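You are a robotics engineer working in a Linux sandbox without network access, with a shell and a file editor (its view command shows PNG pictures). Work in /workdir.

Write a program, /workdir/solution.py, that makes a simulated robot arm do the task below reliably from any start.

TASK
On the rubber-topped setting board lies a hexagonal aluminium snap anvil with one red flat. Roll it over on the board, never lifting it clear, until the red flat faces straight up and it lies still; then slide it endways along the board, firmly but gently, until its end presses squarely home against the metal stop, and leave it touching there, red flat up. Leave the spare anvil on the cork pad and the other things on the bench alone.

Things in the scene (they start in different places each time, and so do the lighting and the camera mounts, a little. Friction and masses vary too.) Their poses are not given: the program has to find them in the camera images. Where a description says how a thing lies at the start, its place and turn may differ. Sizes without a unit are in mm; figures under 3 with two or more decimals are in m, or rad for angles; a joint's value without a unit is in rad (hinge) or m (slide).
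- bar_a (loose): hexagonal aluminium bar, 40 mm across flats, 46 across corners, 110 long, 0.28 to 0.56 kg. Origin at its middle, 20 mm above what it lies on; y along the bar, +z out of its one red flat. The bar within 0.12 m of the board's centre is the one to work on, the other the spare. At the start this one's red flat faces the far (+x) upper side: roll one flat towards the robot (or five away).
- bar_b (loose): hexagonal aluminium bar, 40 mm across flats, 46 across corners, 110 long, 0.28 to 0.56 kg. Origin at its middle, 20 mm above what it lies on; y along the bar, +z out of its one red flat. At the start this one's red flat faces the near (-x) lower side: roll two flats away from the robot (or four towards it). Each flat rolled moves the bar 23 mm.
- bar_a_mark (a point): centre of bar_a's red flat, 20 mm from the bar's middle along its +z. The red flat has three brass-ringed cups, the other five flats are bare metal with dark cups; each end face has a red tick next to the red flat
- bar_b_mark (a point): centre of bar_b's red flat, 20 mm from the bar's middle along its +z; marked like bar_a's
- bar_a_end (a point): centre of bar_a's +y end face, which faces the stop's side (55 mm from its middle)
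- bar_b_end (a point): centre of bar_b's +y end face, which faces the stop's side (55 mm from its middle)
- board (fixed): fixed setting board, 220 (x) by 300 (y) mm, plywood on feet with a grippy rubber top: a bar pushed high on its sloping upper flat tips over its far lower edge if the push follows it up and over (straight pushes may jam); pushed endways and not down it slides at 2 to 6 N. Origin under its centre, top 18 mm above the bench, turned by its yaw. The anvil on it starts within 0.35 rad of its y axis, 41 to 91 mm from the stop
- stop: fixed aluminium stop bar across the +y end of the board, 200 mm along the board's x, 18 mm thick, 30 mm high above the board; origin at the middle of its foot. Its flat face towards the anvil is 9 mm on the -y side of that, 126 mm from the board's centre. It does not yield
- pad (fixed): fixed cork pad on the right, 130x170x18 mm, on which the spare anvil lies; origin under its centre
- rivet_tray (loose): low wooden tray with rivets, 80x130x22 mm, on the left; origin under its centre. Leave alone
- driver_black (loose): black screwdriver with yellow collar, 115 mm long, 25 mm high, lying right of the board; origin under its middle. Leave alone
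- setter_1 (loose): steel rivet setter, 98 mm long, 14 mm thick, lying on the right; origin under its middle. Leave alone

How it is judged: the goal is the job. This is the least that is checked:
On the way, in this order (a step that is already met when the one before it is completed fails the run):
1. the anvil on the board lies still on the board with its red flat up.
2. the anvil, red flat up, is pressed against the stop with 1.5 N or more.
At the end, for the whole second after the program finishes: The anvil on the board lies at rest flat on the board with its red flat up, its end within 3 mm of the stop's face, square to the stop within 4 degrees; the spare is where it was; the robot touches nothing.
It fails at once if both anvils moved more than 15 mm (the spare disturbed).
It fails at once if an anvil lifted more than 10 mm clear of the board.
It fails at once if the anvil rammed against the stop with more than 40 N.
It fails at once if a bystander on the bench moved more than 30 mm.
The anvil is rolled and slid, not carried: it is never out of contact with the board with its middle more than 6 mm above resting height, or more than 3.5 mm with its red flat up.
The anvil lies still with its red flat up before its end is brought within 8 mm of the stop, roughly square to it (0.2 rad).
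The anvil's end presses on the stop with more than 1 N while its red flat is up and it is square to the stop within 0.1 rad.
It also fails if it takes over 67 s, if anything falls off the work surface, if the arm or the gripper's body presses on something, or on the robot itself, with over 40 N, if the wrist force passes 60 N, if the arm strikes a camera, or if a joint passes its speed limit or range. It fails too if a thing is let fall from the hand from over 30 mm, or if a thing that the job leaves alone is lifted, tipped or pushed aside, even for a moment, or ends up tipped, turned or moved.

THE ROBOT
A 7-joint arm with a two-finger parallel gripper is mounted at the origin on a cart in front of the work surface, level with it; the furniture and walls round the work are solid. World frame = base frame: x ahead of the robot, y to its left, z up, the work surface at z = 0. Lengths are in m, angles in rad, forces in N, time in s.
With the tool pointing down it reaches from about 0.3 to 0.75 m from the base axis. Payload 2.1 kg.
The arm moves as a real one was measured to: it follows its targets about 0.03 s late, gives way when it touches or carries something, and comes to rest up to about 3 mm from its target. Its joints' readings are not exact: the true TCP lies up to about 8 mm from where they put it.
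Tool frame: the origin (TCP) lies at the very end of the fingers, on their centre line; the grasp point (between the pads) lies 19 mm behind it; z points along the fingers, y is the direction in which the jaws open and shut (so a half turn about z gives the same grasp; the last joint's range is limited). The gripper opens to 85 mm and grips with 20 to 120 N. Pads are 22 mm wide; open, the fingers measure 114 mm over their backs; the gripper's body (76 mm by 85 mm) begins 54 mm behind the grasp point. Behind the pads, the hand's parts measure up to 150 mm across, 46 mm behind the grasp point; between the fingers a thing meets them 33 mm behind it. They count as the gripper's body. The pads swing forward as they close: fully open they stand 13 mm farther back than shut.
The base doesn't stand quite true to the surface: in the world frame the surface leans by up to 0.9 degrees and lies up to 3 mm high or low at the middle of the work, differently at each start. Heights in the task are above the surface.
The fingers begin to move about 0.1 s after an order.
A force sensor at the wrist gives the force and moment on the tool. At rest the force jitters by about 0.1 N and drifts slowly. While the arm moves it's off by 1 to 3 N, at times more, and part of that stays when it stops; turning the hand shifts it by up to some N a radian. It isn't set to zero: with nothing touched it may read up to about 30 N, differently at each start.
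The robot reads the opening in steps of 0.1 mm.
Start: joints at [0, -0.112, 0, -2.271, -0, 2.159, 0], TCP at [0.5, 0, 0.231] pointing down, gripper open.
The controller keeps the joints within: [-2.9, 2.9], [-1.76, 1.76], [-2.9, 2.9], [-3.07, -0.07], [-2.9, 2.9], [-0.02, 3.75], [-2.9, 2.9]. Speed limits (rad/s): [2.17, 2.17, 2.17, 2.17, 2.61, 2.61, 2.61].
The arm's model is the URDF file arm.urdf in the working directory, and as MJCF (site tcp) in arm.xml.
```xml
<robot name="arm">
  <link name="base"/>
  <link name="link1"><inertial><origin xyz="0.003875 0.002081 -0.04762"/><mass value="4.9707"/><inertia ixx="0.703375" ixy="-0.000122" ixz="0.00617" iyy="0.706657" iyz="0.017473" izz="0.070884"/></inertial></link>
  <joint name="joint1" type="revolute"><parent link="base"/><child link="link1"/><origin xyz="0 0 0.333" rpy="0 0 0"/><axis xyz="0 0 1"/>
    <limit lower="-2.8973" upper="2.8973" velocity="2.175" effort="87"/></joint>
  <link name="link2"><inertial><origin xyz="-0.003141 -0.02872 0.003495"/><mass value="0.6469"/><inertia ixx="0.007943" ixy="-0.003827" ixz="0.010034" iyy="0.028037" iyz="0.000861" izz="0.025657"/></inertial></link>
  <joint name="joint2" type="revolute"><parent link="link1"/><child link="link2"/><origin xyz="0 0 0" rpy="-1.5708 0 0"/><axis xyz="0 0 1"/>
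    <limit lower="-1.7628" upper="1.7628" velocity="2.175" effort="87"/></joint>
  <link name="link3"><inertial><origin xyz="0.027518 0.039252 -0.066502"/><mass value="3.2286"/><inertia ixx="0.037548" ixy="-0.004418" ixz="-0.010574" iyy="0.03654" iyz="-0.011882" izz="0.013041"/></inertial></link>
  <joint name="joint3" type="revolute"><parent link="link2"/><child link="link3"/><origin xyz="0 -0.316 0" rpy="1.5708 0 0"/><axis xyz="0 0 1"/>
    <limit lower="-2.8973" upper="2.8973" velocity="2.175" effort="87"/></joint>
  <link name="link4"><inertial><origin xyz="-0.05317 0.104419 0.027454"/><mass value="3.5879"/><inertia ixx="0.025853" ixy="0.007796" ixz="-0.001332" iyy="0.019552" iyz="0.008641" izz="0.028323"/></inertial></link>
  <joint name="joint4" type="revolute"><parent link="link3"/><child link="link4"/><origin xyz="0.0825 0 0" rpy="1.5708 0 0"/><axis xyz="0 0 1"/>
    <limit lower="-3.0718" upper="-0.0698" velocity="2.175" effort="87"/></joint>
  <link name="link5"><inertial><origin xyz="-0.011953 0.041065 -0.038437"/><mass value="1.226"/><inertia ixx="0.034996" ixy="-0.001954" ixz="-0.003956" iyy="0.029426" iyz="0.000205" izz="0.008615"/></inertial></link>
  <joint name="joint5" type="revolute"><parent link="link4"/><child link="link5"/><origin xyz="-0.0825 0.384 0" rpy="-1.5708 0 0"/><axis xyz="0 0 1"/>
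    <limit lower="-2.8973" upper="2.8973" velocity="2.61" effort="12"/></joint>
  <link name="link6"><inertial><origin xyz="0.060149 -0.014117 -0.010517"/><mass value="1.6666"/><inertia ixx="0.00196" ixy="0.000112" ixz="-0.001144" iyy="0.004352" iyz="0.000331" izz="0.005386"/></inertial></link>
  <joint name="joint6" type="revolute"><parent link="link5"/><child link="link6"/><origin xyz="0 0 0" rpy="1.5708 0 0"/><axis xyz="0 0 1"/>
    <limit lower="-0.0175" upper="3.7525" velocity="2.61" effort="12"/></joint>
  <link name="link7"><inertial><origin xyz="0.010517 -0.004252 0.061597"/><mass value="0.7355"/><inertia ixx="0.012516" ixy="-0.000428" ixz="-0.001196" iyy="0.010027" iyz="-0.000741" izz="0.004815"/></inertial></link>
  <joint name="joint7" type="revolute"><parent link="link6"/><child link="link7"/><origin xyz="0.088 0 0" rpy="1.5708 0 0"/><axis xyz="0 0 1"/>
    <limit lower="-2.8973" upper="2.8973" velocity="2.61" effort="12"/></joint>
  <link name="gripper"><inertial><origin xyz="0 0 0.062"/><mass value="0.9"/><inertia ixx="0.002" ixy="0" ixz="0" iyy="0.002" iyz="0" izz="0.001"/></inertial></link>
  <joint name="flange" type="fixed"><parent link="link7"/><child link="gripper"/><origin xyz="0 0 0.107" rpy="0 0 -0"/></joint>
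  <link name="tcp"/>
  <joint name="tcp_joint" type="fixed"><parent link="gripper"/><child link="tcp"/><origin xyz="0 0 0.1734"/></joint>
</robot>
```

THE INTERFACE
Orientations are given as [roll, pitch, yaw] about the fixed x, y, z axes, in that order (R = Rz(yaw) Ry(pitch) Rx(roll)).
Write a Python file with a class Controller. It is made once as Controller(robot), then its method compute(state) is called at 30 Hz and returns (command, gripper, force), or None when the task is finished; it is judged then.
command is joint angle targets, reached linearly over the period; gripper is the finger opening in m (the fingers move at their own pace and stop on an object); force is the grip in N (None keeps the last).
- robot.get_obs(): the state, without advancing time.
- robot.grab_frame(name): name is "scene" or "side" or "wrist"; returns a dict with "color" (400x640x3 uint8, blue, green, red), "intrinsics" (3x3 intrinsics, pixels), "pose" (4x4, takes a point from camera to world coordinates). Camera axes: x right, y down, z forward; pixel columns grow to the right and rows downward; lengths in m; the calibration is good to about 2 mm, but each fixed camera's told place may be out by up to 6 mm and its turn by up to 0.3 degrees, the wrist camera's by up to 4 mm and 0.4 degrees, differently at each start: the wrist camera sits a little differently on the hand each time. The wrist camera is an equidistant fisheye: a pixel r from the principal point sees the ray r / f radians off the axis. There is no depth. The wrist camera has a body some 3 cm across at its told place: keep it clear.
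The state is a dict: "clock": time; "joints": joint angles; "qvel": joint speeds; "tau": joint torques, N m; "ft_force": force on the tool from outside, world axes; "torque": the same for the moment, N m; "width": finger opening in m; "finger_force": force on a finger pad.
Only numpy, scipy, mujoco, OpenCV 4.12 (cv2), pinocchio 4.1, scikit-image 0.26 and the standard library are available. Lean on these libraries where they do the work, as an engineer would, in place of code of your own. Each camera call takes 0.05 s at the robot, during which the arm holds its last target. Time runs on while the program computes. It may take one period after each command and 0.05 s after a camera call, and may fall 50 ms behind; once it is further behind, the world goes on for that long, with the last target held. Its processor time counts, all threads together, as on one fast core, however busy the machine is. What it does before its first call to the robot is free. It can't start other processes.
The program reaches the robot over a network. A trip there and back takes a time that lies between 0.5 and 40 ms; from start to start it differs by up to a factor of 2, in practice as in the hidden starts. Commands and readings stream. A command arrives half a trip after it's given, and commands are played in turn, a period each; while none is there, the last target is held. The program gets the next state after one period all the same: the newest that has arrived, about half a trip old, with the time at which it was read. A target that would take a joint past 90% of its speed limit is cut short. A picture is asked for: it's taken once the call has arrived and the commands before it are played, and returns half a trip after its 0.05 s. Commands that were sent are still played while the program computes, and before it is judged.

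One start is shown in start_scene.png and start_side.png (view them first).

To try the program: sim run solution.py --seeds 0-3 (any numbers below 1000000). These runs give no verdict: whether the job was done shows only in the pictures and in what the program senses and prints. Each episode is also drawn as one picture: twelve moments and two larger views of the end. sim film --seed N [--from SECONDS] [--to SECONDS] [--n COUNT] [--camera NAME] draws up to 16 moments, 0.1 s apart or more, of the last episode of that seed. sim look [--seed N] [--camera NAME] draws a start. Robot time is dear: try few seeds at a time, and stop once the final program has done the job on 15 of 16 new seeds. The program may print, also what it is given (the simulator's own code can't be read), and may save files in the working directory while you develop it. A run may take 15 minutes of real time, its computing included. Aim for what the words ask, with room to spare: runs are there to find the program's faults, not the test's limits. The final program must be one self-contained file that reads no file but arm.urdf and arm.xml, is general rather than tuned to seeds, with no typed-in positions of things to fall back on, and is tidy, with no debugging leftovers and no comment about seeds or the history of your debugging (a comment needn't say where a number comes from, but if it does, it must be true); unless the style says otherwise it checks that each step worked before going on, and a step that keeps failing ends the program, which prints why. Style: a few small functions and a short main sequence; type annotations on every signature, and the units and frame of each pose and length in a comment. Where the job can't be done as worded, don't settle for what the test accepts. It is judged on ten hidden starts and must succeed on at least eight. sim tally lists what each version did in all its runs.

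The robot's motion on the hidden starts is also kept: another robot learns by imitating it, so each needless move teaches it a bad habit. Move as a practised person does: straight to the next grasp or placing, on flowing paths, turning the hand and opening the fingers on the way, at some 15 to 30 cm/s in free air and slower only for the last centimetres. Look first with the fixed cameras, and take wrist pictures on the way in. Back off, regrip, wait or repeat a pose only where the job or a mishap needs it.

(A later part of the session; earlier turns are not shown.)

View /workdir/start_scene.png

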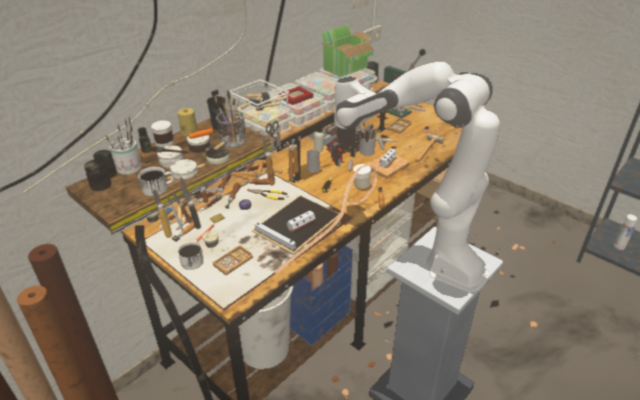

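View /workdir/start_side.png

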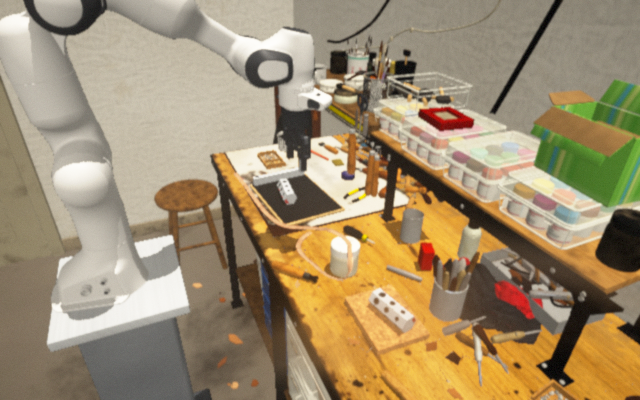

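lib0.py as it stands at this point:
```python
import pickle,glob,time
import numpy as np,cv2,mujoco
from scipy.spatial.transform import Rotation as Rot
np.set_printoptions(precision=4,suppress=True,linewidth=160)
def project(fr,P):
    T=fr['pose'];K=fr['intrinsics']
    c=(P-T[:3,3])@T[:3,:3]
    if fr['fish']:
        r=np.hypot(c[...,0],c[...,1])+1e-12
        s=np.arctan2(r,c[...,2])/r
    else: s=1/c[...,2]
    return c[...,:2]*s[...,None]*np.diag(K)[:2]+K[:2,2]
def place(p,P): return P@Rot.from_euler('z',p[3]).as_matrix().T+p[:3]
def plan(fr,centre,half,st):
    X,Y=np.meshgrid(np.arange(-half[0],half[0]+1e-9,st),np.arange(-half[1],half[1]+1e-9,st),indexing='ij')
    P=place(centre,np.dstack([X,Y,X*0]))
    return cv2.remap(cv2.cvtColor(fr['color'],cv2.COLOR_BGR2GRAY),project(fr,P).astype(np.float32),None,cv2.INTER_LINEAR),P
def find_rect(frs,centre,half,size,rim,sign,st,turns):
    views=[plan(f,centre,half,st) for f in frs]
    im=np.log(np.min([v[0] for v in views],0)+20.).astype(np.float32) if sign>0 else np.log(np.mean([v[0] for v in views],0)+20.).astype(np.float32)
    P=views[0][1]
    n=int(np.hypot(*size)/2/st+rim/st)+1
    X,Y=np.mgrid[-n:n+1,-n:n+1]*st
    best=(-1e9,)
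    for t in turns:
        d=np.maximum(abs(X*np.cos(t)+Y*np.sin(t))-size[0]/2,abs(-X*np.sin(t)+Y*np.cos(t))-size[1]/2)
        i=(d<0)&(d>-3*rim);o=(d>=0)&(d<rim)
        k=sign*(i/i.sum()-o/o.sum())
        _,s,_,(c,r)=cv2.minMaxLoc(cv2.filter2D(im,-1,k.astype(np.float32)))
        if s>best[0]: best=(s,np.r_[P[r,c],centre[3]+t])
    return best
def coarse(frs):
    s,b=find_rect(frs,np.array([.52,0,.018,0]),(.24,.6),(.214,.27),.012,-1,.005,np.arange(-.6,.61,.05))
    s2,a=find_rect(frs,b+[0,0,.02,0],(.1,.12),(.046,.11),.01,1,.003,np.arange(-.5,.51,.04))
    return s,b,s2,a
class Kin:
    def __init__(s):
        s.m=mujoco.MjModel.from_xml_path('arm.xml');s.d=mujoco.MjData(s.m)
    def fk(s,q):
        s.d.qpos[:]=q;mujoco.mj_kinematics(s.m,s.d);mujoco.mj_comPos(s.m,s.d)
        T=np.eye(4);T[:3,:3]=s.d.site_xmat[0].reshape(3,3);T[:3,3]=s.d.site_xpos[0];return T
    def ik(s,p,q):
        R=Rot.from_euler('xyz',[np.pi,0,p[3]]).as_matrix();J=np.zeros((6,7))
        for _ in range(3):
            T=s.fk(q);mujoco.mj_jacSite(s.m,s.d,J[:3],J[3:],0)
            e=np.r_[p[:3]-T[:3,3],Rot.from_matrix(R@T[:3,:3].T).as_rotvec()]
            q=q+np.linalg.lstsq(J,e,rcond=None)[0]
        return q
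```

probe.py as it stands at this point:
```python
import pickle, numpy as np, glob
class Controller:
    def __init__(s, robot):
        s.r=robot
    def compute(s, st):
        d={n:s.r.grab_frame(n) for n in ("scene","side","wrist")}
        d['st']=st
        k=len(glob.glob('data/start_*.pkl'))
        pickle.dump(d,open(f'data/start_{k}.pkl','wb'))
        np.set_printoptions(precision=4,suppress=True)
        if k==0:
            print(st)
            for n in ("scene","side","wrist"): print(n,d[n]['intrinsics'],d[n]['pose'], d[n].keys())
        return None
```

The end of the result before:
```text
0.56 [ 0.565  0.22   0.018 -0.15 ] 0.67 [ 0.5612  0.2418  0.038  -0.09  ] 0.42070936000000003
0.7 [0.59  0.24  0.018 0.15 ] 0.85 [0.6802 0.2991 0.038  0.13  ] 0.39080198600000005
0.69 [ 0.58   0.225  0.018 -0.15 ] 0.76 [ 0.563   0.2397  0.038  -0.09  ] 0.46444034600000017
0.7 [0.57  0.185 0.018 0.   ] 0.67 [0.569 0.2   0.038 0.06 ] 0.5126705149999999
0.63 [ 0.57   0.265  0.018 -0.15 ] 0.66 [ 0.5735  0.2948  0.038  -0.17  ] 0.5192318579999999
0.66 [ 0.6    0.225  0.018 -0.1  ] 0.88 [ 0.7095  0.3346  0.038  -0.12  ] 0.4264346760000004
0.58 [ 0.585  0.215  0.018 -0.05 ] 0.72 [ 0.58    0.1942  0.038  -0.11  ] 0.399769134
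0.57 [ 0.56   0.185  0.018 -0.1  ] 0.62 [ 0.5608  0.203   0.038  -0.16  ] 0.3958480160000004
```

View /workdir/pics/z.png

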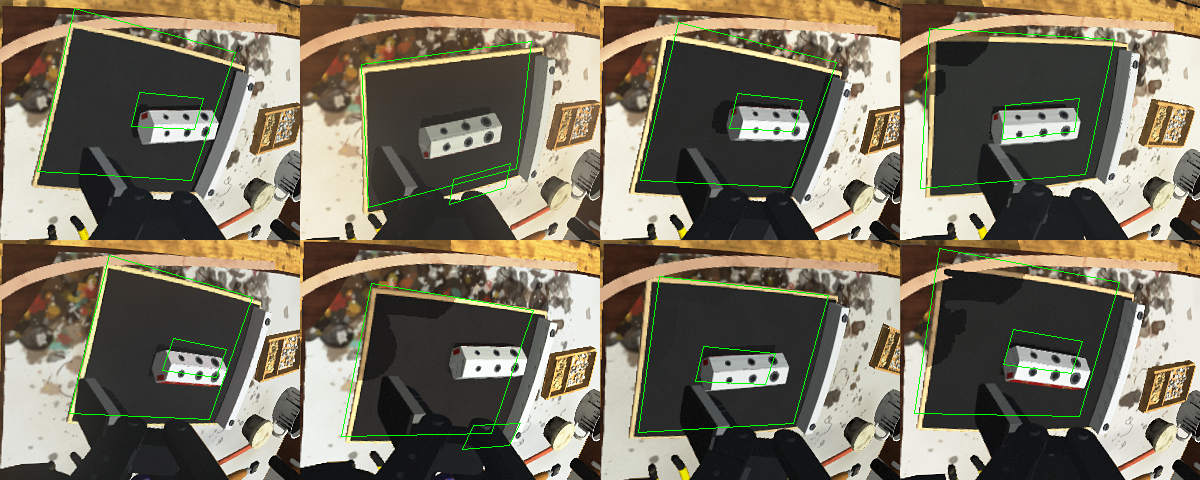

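```bash
cd /workdir; sed -i 's/(.1,.12),(.046,.11)/(.075,.11),(.046,.11)/; s/^np.set_printoptions/cv2.setNumThreads(1)\nnp.set_printoptions/' lib0.py
cat > base0.py <<'E'
class Base:
    def __init__(s,robot):
        s.r=robot;s.k=Kin();s.g=s.run();s.log=[];s.frames=[];s.w=.085;s.tag=''
    def compute(s,st):
        s.st=st
        try: q=next(s.g)
        except StopIteration:
            k=len(glob.glob('data/probe_*.pkl'));pickle.dump((s.log,s.frames),open(f'data/probe_{k}.pkl','wb'));print('saved',k);return None
        s.log.append(dict(st,cmd=s.p.copy(),tcp=s.k.fk(st['joints']),tag=s.tag))
        return q,s.w,20
    def grab(s,n):
        f=s.r.grab_frame(n);f['fish']=n=='wrist';f['name']=n;f['st']=s.r.get_obs();f['tag']=s.tag;s.frames.append(f);return f
    def to(s,p):
        s.p=np.array(p,float);s.q=s.k.ik(s.p,s.q);return s.q
    def move(s,p,T):
        a=s.p.copy();n=int(T*30)
        for i in range(1,n+1):
            u=i/n;yield s.to(a+(p-a)*u**3*(10-15*u+6*u*u))
    def wait(s,T):
        for i in range(int(T*30)): yield s.q
E
cat lib0.py base0.py > probe.py; cat >> probe.py <<'E'
class Controller(Base):
    def run(s):
        s.q=s.st['joints'].copy();s.p=np.r_[s.k.fk(s.q)[:3,3],0]
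        _,b,_,a=coarse([s.grab('scene'),s.grab('side')]);print(b,a)
        s.grab('wrist')
        def at(x,y,z): return np.r_[place(a,np.array([x,y,z-.02])),a[3]+np.pi/2]
        s.tag='in';yield from s.move(at(0,-.06,.12),1.8);s.grab('wrist');yield from s.wait(.3);s.grab('wrist')
        yield from s.move(at(0,-.02,.08),.8);yield from s.wait(.2);s.grab('wrist')
        yield from s.move(at(0.046,0,.045),.8);yield from s.wait(.3);s.grab('wrist')
        s.tag='down';f0=s.st['ft_force'].copy()
        for i in range(150):
            yield s.to(s.p-[0,0,.0003,0])
            if s.st['ft_force'][2]-f0[2]>12: break
        s.tag='hold';yield from s.wait(.4);s.grab('wrist')
        s.tag='up';yield from s.move(s.p+[0,0,.02,0],1);yield from s.wait(.2)
        s.tag='side'
        for x in(.02,.046):
            yield from s.move(at(x,0,.05),1);yield from s.wait(.3)
E
sim run probe.py --seeds 3-4
```

```text
seed 3: ran (13.07 s, 0.13 s of it while the program computed)
  peaks (forces smoothed over 0.04 s; joint_speed as a share of its limit): {'wrist_N': 12.43, 'joint_speed': 0.54}
  printed:
    [0.57  0.185 0.018 0.   ] [0.57  0.201 0.038 0.06 ]
    saved 0
seed 4: ran (12.6 s, 0.13 s of it while the program computed)
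  peaks (forces smoothed over 0.04 s; joint_speed as a share of its limit): {'wrist_N': 12.45, 'joint_speed': 0.38}
  printed:
    [ 0.57   0.265  0.018 -0.15 ] [ 0.5746  0.2957  0.038  -0.17  ]
    saved 1
seed 3 drawn, picture: /workdir/pics/film_10_3.png
seed 4 drawn, picture: /workdir/pics/film_10_4.png
2 run
```

```bash
cd /workdir; python -c "import matplotlib" ; cat > t1.py <<'E'
from lib0 import *
ims=[]
for k in(0,1):
    log,frs=pickle.load(open(f'data/probe_{k}.pkl','rb'))
    ims.append(np.vstack([f['color'] for f in frs[3:]]))
    f0=log[0]['ft_force']
    if k==0:
      for i,l in enumerate(log):
        if i%4==0 or (l['tag']=='down' and log[i+25]['tag']!='down'): print(f"{l['clock']:.2f}",l['tag'],np.round(l['cmd'][:3]*1e3,1),np.round((l['tcp'][:3,3]-l['cmd'][:3])*1e3,1),np.round(l['ft_force']-f0,1),np.round(l['width']*1e3,1))
cv2.imwrite('pics/z.png',np.hstack(ims))
E
python t1.py
```

View /workdir/pics/z.png

View /workdir/pics/film_10_3.png

```text
0.00 in [499.1   0.  230.7] [-0. -0.  0.] [0. 0. 0.] 85.4
0.45 in [499.6   1.  230.1] [-0.9 -1.   0.3] [-0.3 -0.1 -0.3] 85.1
0.58 in [501.7   5.  227.5] [-2.8 -3.5  2.4] [-0.7 -0.4  0.6] 85.0
0.72 in [506.1  13.3 222. ] [-5.  -5.3  3.6] [-0.8  0.  -0.3] 85.0
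0.85 in [512.7  25.9 213.8] [-6.1 -7.1  4.4] [-0.4  1.2 -0.7] 85.0
0.98 in [521.3  42.1 203.1] [-7.1 -8.6  5.7] [-0.2 -0.2 -0.4] 85.0
1.12 in [531.2  60.8 190.8] [-7.8 -9.3  6.1] [ 0.5  0.2 -1.3] 85.0
1.25 in [541.5  80.3 178. ] [-7.9 -9.4  5.9] [-1.3 -0.4  0.4] 85.0
1.38 in [551.4  99.  165.7] [-7.5 -8.7  5.3] [-1.6 -0.3  0.6] 85.0
1.52 in [559.9 115.3 155. ] [-6.6 -7.3  4.2] [-1.9 -0.7 -1.2] 85.0
1.65 in [566.6 127.8 146.7] [-5.3 -5.4  2.8] [-2.2  0.2 -0. ] 85.0
1.78 in [571.  136.1 141.3] [-3.8 -3.3  1.3] [-1.2  0.1 -0.7] 85.0
1.92 in [573.1 140.1 138.6] [-2.4 -1.4  0.1] [-1.3 -0.3 -1. ] 85.0
2.05 in [573.6 141.1 138. ] [-1.5 -0.3 -0.4] [-1.6 -0.1 -0.6] 85.0
2.25 in [573.6 141.1 138. ] [-1.3 -0.3 -0.3] [-1.6 -0.3 -0.7] 85.0
2.38 in [573.6 141.1 138. ] [-1.3 -0.3 -0.3] [-1.7 -0.2 -0.6] 85.0
2.58 in [573.6 141.3 137.8] [-1.3 -0.5 -0.1] [-1.7 -0.5 -0.7] 85.0
2.72 in [573.3 145.2 133.9] [-1.3 -3.9  3.4] [-1.5 -0.7 -0.1] 85.0
2.85 in [572.8 154.9 124.1] [-1.4 -7.7  7.2] [-0.8 -1.3  0.8] 85.0
2.98 in [572.  167.2 111.9] [-1.9 -7.1  6.2] [-1.6 -0.5 -0.6] 85.0
3.12 in [571.4 176.9 102.1] [-2.  -4.1  3.1] [-2.3  0.5 -0.9] 85.0
3.25 in [571.2 180.8  98.2] [-1.7 -1.1 -0.2] [-1.5 -0.  -1.2] 85.0
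3.38 in [571.2 181.   98. ] [-1.3 -0.2 -0.9] [-1.9 -0.7 -0.5] 85.0
3.52 in [571.2 181.   98. ] [-0.8 -0.  -0.5] [-1.8 -0.5 -0.4] 85.0
3.71 in [572.8 181.8  96.8] [-2.4 -0.9  0.7] [-1.9 -0.3 -0.4] 85.0
3.84 in [580.6 185.8  90.7] [-7.7 -4.   5.4] [-2.6 -0.8  0.6] 85.0
3.98 in [593.6 192.4  80.5] [-10.4  -4.8   6.9] [-2.2 -1.2  1. ] 85.0
4.11 in [606.5 199.   70.3] [-8.6 -3.5  3.9] [-1.2 -0.3 -0.2] 85.0
4.24 in [614.3 203.   64.2] [-4.1 -1.6  0.3] [-0.5  0.  -1.1] 85.0
4.38 in [615.9 203.8  63. ] [-0.5  0.1 -1.6] [-1.2 -0.4 -0.5] 85.0
4.51 in [615.9 203.8  63. ] [-0.2  0.2 -0.9] [-2.  -0.5  0.2] 85.0
4.64 in [615.9 203.8  63. ] [-0.2  0.1 -0.9] [-2.2 -0.4 -0.2] 85.0
4.84 down [615.9 203.8  62.1] [-0.2  0.1 -0. ] [-2.  -0.2 -0.1] 85.0
4.97 down [615.9 203.8  60.9] [-0.3 -0.   0.9] [-2.1 -0.2  0.1] 85.0
5.11 down [615.9 203.8  59.7] [-0.9 -0.2  0.7] [-1.6 -0.8 -0.2] 85.0
5.24 down [615.9 203.8  58.5] [-1.3 -0.4  0.7] [-1.5 -0.2 -0.3] 85.0
5.38 down [615.9 203.8  57.3] [-1.2 -0.3  0.9] [-1.6 -0.3 -0.5] 85.0
5.51 down [615.9 203.8  56.1] [-1.2 -0.4  0.8] [-1.5 -0.4 -0.6] 85.0
5.64 down [615.9 203.8  54.9] [-1.2 -0.4  0.8] [-1.3 -0.4 -0.4] 85.0
5.78 down [615.9 203.8  53.7] [-1.2 -0.3  0.9] [-1.  -0.4 -0.3] 85.0
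5.91 down [615.9 203.8  52.5] [-1.2 -0.3  0.8] [-1.7 -0.2 -0.4] 85.0
6.04 down [615.9 203.8  51.3] [-1.2 -0.4  0.8] [-1.7 -0.3 -0.1] 85.0
6.17 down [615.9 203.8  50.1] [-1.2 -0.4  0.8] [-1.5 -0.2 -0. ] 85.0
6.31 down [615.9 203.8  48.9] [-1.2 -0.4  0.8] [-1.6 -0.   0. ] 85.0
6.44 down [615.9 203.8  47.7] [-1.2 -0.4  0.8] [-1.5 -0.1 -0.2] 85.0
6.58 down [615.9 203.8  46.5] [-1.2 -0.4  0.8] [-1.6  0.1  0.1] 85.0
6.67 down [615.9 203.8  45.6] [-1.3 -0.4  0.8] [-1.6  0.   0.2] 85.0
6.71 down [615.9 203.8  45.3] [-1.3 -0.4  0.8] [-1.6  0.  -0.1] 85.0
6.74 down [615.9 203.8  45. ] [-1.3 -0.4  0.8] [-1.5  0.   0.1] 85.0
6.78 down [615.9 203.8  44.7] [-1.3 -0.4  0.8] [-1.6  0.1  0.2] 85.0
6.81 down [615.9 203.8  44.4] [-1.3 -0.4  0.8] [-1.6  0.1  0.2] 85.0
6.84 down [615.9 203.8  44.1] [-1.3 -0.4  0.9] [-2.4 -0.4  3.8] 85.0
6.88 down [615.9 203.8  43.8] [-1.2 -0.4  1.3] [-2.7 -0.5  2.3] 85.0
6.91 down [615.9 203.8  43.5] [-1.2 -0.4  1.6] [-2.5 -0.6  2.9] 85.0
6.94 down [615.9 203.8  43.2] [-1.2 -0.4  1.8] [-2.9 -0.5  2.8] 85.0
6.97 down [615.9 203.8  42.9] [-1.2 -0.4  2.1] [-2.9 -0.4  3.1] 85.0
7.01 down [615.9 203.8  42.6] [-1.3 -0.4  2.4] [-2.8 -0.6  3.6] 85.0
7.04 down [615.9 203.8  42.3] [-1.3 -0.4  2.7] [-2.9 -0.7  4.3] 85.0
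7.08 down [615.9 203.8  42. ] [-1.3 -0.4  3. ] [-3.  -0.7  4.7] 85.0
7.11 down [615.9 203.8  41.7] [-1.3 -0.4  3.2] [-3.  -0.6  5.4] 85.0
7.14 down [615.9 203.8  41.4] [-1.3 -0.4  3.5] [-3.2 -0.5  5.8] 85.0
7.17 down [615.9 203.8  41.1] [-1.3 -0.4  3.8] [-3.3 -0.7  6.4] 85.0
7.21 down [615.9 203.8  40.8] [-1.3 -0.4  4.1] [-3.1 -0.6  7.1] 85.0
7.24 down [615.9 203.8  40.5] [-1.3 -0.4  4.4] [-3.  -0.7  7.6] 85.0
7.28 down [615.9 203.8  40.2] [-1.3 -0.4  4.6] [-3.3 -0.6  8. ] 85.0
7.31 down [615.9 203.8  39.9] [-1.3 -0.4  4.9] [-3.3 -1.   8.5] 85.0
7.34 down [615.9 203.8  39.6] [-1.3 -0.4  5.2] [-3.3 -0.8  9.4] 85.0
7.38 down [615.9 203.8  39.3] [-1.3 -0.4  5.5] [-3.7 -0.9 10. ] 85.0
7.41 down [615.9 203.8  39. ] [-1.4 -0.4  5.8] [-3.4 -0.7 10.2] 85.0
7.44 down [615.9 203.8  38.7] [-1.4 -0.4  6. ] [-3.6 -0.8 10.9] 85.0
7.47 down [615.9 203.8  38.4] [-1.4 -0.4  6.3] [-3.6 -0.9 11.3] 85.0
7.51 hold [615.9 203.8  38.4] [-1.4 -0.4  6.3] [-3.8 -1.1 11.7] 85.0
7.64 hold [615.9 203.8  38.4] [-1.4 -0.4  6.3] [-3.8 -1.  12. ] 85.0
7.78 hold [615.9 203.8  38.4] [-1.4 -0.4  6.3] [-3.6 -1.2 12. ] 85.0
7.91 up [615.9 203.8  38.4] [-1.4 -0.4  6.3] [-3.6 -1.  12.2] 85.0
8.10 up [615.9 203.8  39.1] [-1.4 -0.4  5.6] [-3.6 -1.  11.9] 85.0
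8.23 up [615.9 203.8  41.7] [-1.3 -0.4  3.1] [-4.3 -1.1 10.4] 85.0
8.37 up [615.9 203.8  45.9] [-1.1 -0.3 -0.9] [-3.6 -1.   3.7] 85.0
8.50 up [615.9 203.8  50.9] [-0.5 -0.2 -4.6] [-1.8 -0.3 -0.9] 85.0
8.63 up [615.9 203.8  55.1] [ 0.6 -0.4 -3.3] [-1.6  0.1 -0.5] 85.0
8.77 up [615.9 203.8  57.7] [ 0.4 -0.9 -1.2] [-1.8  0.1  0. ] 85.0
8.90 up [615.9 203.8  58.4] [ 0.4 -0.9 -1.1] [-1.7 -0.1 -0.6] 85.0
9.03 up [615.9 203.8  58.4] [ 0.4 -0.9 -1.1] [-1.7  0.1 -0.7] 85.0
9.17 side [615.9 203.8  58.4] [ 0.4 -0.9 -1.1] [-1.6 -0.  -0.4] 85.0
9.30 side [615.  203.7  58.7] [ 1.3 -0.9 -1.5] [-1.8  0.1 -0.2] 85.0
9.43 side [611.7 203.5  60. ] [ 3.6 -0.7 -2.2] [-1.6  0.  -0.4] 85.0
9.57 side [606.1 203.2  62. ] [ 4.1 -0.9 -2.4] [-1.1 -0.8  0.2] 85.0
9.70 side [599.7 202.8  64.4] [ 4.1 -0.7 -1.7] [-1.8 -0.5 -0.1] 85.0
9.83 side [594.2 202.5  66.4] [ 3.2 -0.8 -1.6] [-1.8 -0.5 -0.3] 85.0
9.97 side [590.9 202.3  67.7] [ 1.6 -0.9 -1. ] [-1.7 -0.7 -0.5] 85.0
10.10 side [590.  202.2  68. ] [ 0.3 -1.1 -0.5] [-1.5  0.  -0.3] 85.0
10.23 side [590.  202.2  68. ] [ 0.  -1.1 -0.6] [-1.6 -0.3 -0.4] 85.0
10.37 side [590.  202.2  68. ] [ 0.1 -1.1 -0.6] [-1.8 -0.1 -0.6] 85.0
10.50 side [590.  202.2  68. ] [-0.  -1.1 -0.6] [-1.6 -0.2  0. ] 85.0
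10.63 side [591.5 202.3  68. ] [-1.4 -1.2 -0.5] [-1.8  0.  -0.3] 85.0
10.77 side [595.4 202.5  68. ] [-4.1 -1.   0. ] [-2.2 -0.4 -0.6] 85.0
10.90 side [601.3 202.9  68. ] [-4.6 -0.4  0.2] [-2.1 -0.5 -0.4] 85.0
11.03 side [607.7 203.3  68. ] [-4.5 -0.5 -0.6] [-1.8 -0.3 -0.5] 85.0
11.17 side [612.8 203.6  68. ] [-3.4 -0.3 -0.3] [-1.6 -0.1 -0.6] 85.0
11.30 side [615.4 203.7  68. ] [-1.9 -0.1 -0.3] [-1.6 -0.5 -0.9] 85.0
11.43 side [615.9 203.8  68. ] [-0.8  0.  -0.5] [-1.5 -0.2 -0.5] 85.0
11.57 side [615.9 203.8  68. ] [-0.8  0.  -0.4] [-2.  -0.2 -0.5] 85.0
11.70 side [615.9 203.8  68. ] [-0.8  0.  -0.4] [-1.8 -0.4 -0.5] 85.0
Traceback (most recent call last):
  File "<string>", line 1, in <module>
    import matplotlib
ModuleNotFoundError: No module named 'matplotlib'
```

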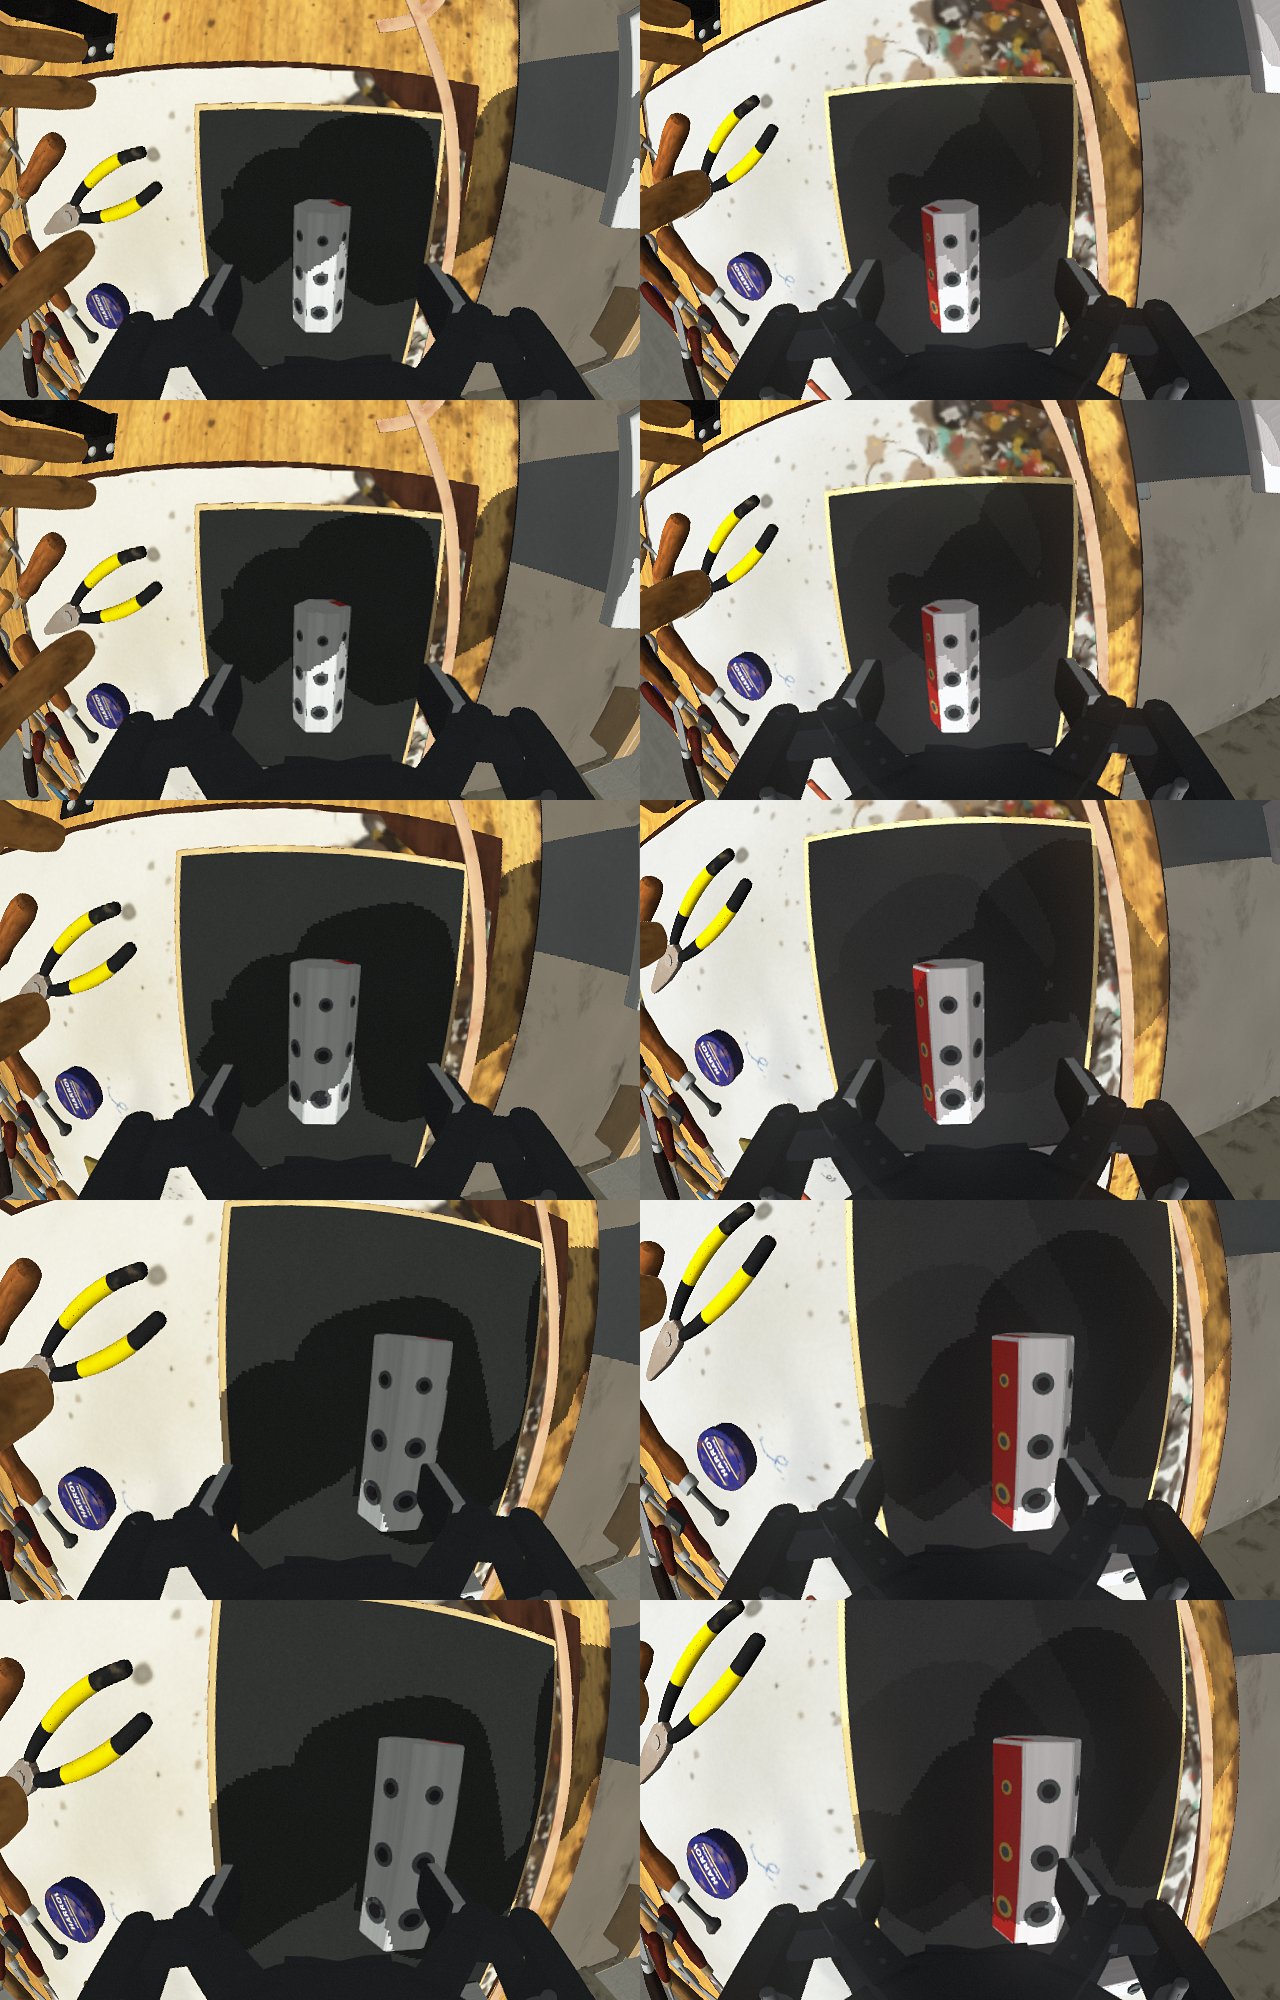

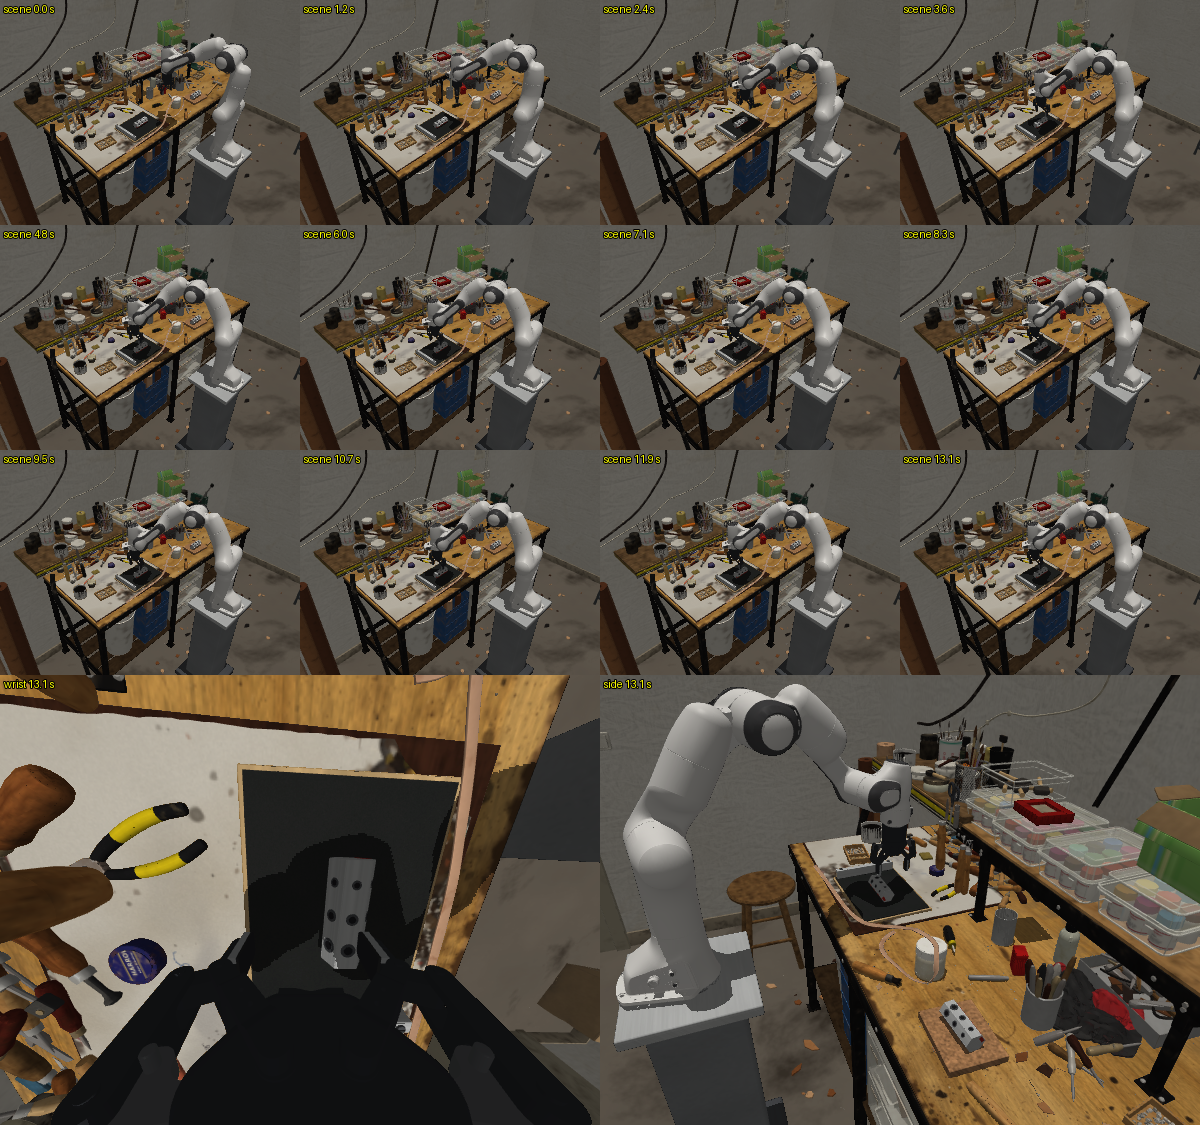

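```bash
cd /workdir; cat > t2.py <<'E'
from lib0 import *
ims=[]
for k in(0,1):
    log,frs=pickle.load(open(f'data/probe_{k}.pkl','rb'))
    f=frs[4]
    g=(255*(f['color']/255.)**.6).astype(np.uint8)
    z=lambda a:cv2.resize(a,None,fx=6,fy=6,interpolation=cv2.INTER_NEAREST)
    ims.append(np.hstack([z(g[190:340,190:360]),z(g[190:340,400:480])]))
    for i,l in enumerate(log):
        if l['tag']=='hold': print(k,l['tcp'][:3,3],l['cmd'],l['ft_force']);break
    d=[l for l in log if l['tag']=='down'];f0=d[0]['ft_force'][2]
    print([ (round(l['tcp'][2,3]*1e3,2),round(l['ft_force'][2]-f0,1)) for l in d[-26:-12]])
cv2.imwrite('pics/z.png',np.vstack(ims))
E
python t2.py
```

View /workdir/pics/z.png

```text
0 [0.6145 0.2034 0.0447] [0.6159 0.2038 0.0384 1.6308] [ 0.6695 -1.0336 12.2233]
[(np.float64(46.72), np.float64(0.5)), (np.float64(46.42), np.float64(0.5)), (np.float64(46.12), np.float64(0.2)), (np.float64(45.82), np.float64(0.5)), (np.float64(45.52), np.float64(0.5)), (np.float64(45.22), np.float64(0.5)), (np.float64(45.03), np.float64(4.2)), (np.float64(45.07), np.float64(2.7)), (np.float64(45.06), np.float64(3.3)), (np.float64(45.05), np.float64(3.1)), (np.float64(45.03), np.float64(3.4)), (np.float64(45.01), np.float64(3.9)), (np.float64(44.98), np.float64(4.7)), (np.float64(44.96), np.float64(5.1))]
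1 [0.6185 0.2873 0.0495] [0.62   0.2879 0.0429 1.4008] [-9.1446 -3.1705  8.9327]
[(np.float64(51.23), np.float64(-0.5)), (np.float64(50.93), np.float64(-0.0)), (np.float64(50.63), np.float64(-0.0)), (np.float64(50.33), np.float64(-0.0)), (np.float64(50.03), np.float64(0.1)), (np.float64(49.83), np.float64(4.4)), (np.float64(49.88), np.float64(1.8)), (np.float64(49.85), np.float64(2.5)), (np.float64(49.84), np.float64(2.8)), (np.float64(49.83), np.float64(3.0)), (np.float64(49.8), np.float64(3.6)), (np.float64(49.79), np.float64(4.1)), (np.float64(49.77), np.float64(4.6)), (np.float64(49.75), np.float64(5.2))]
```

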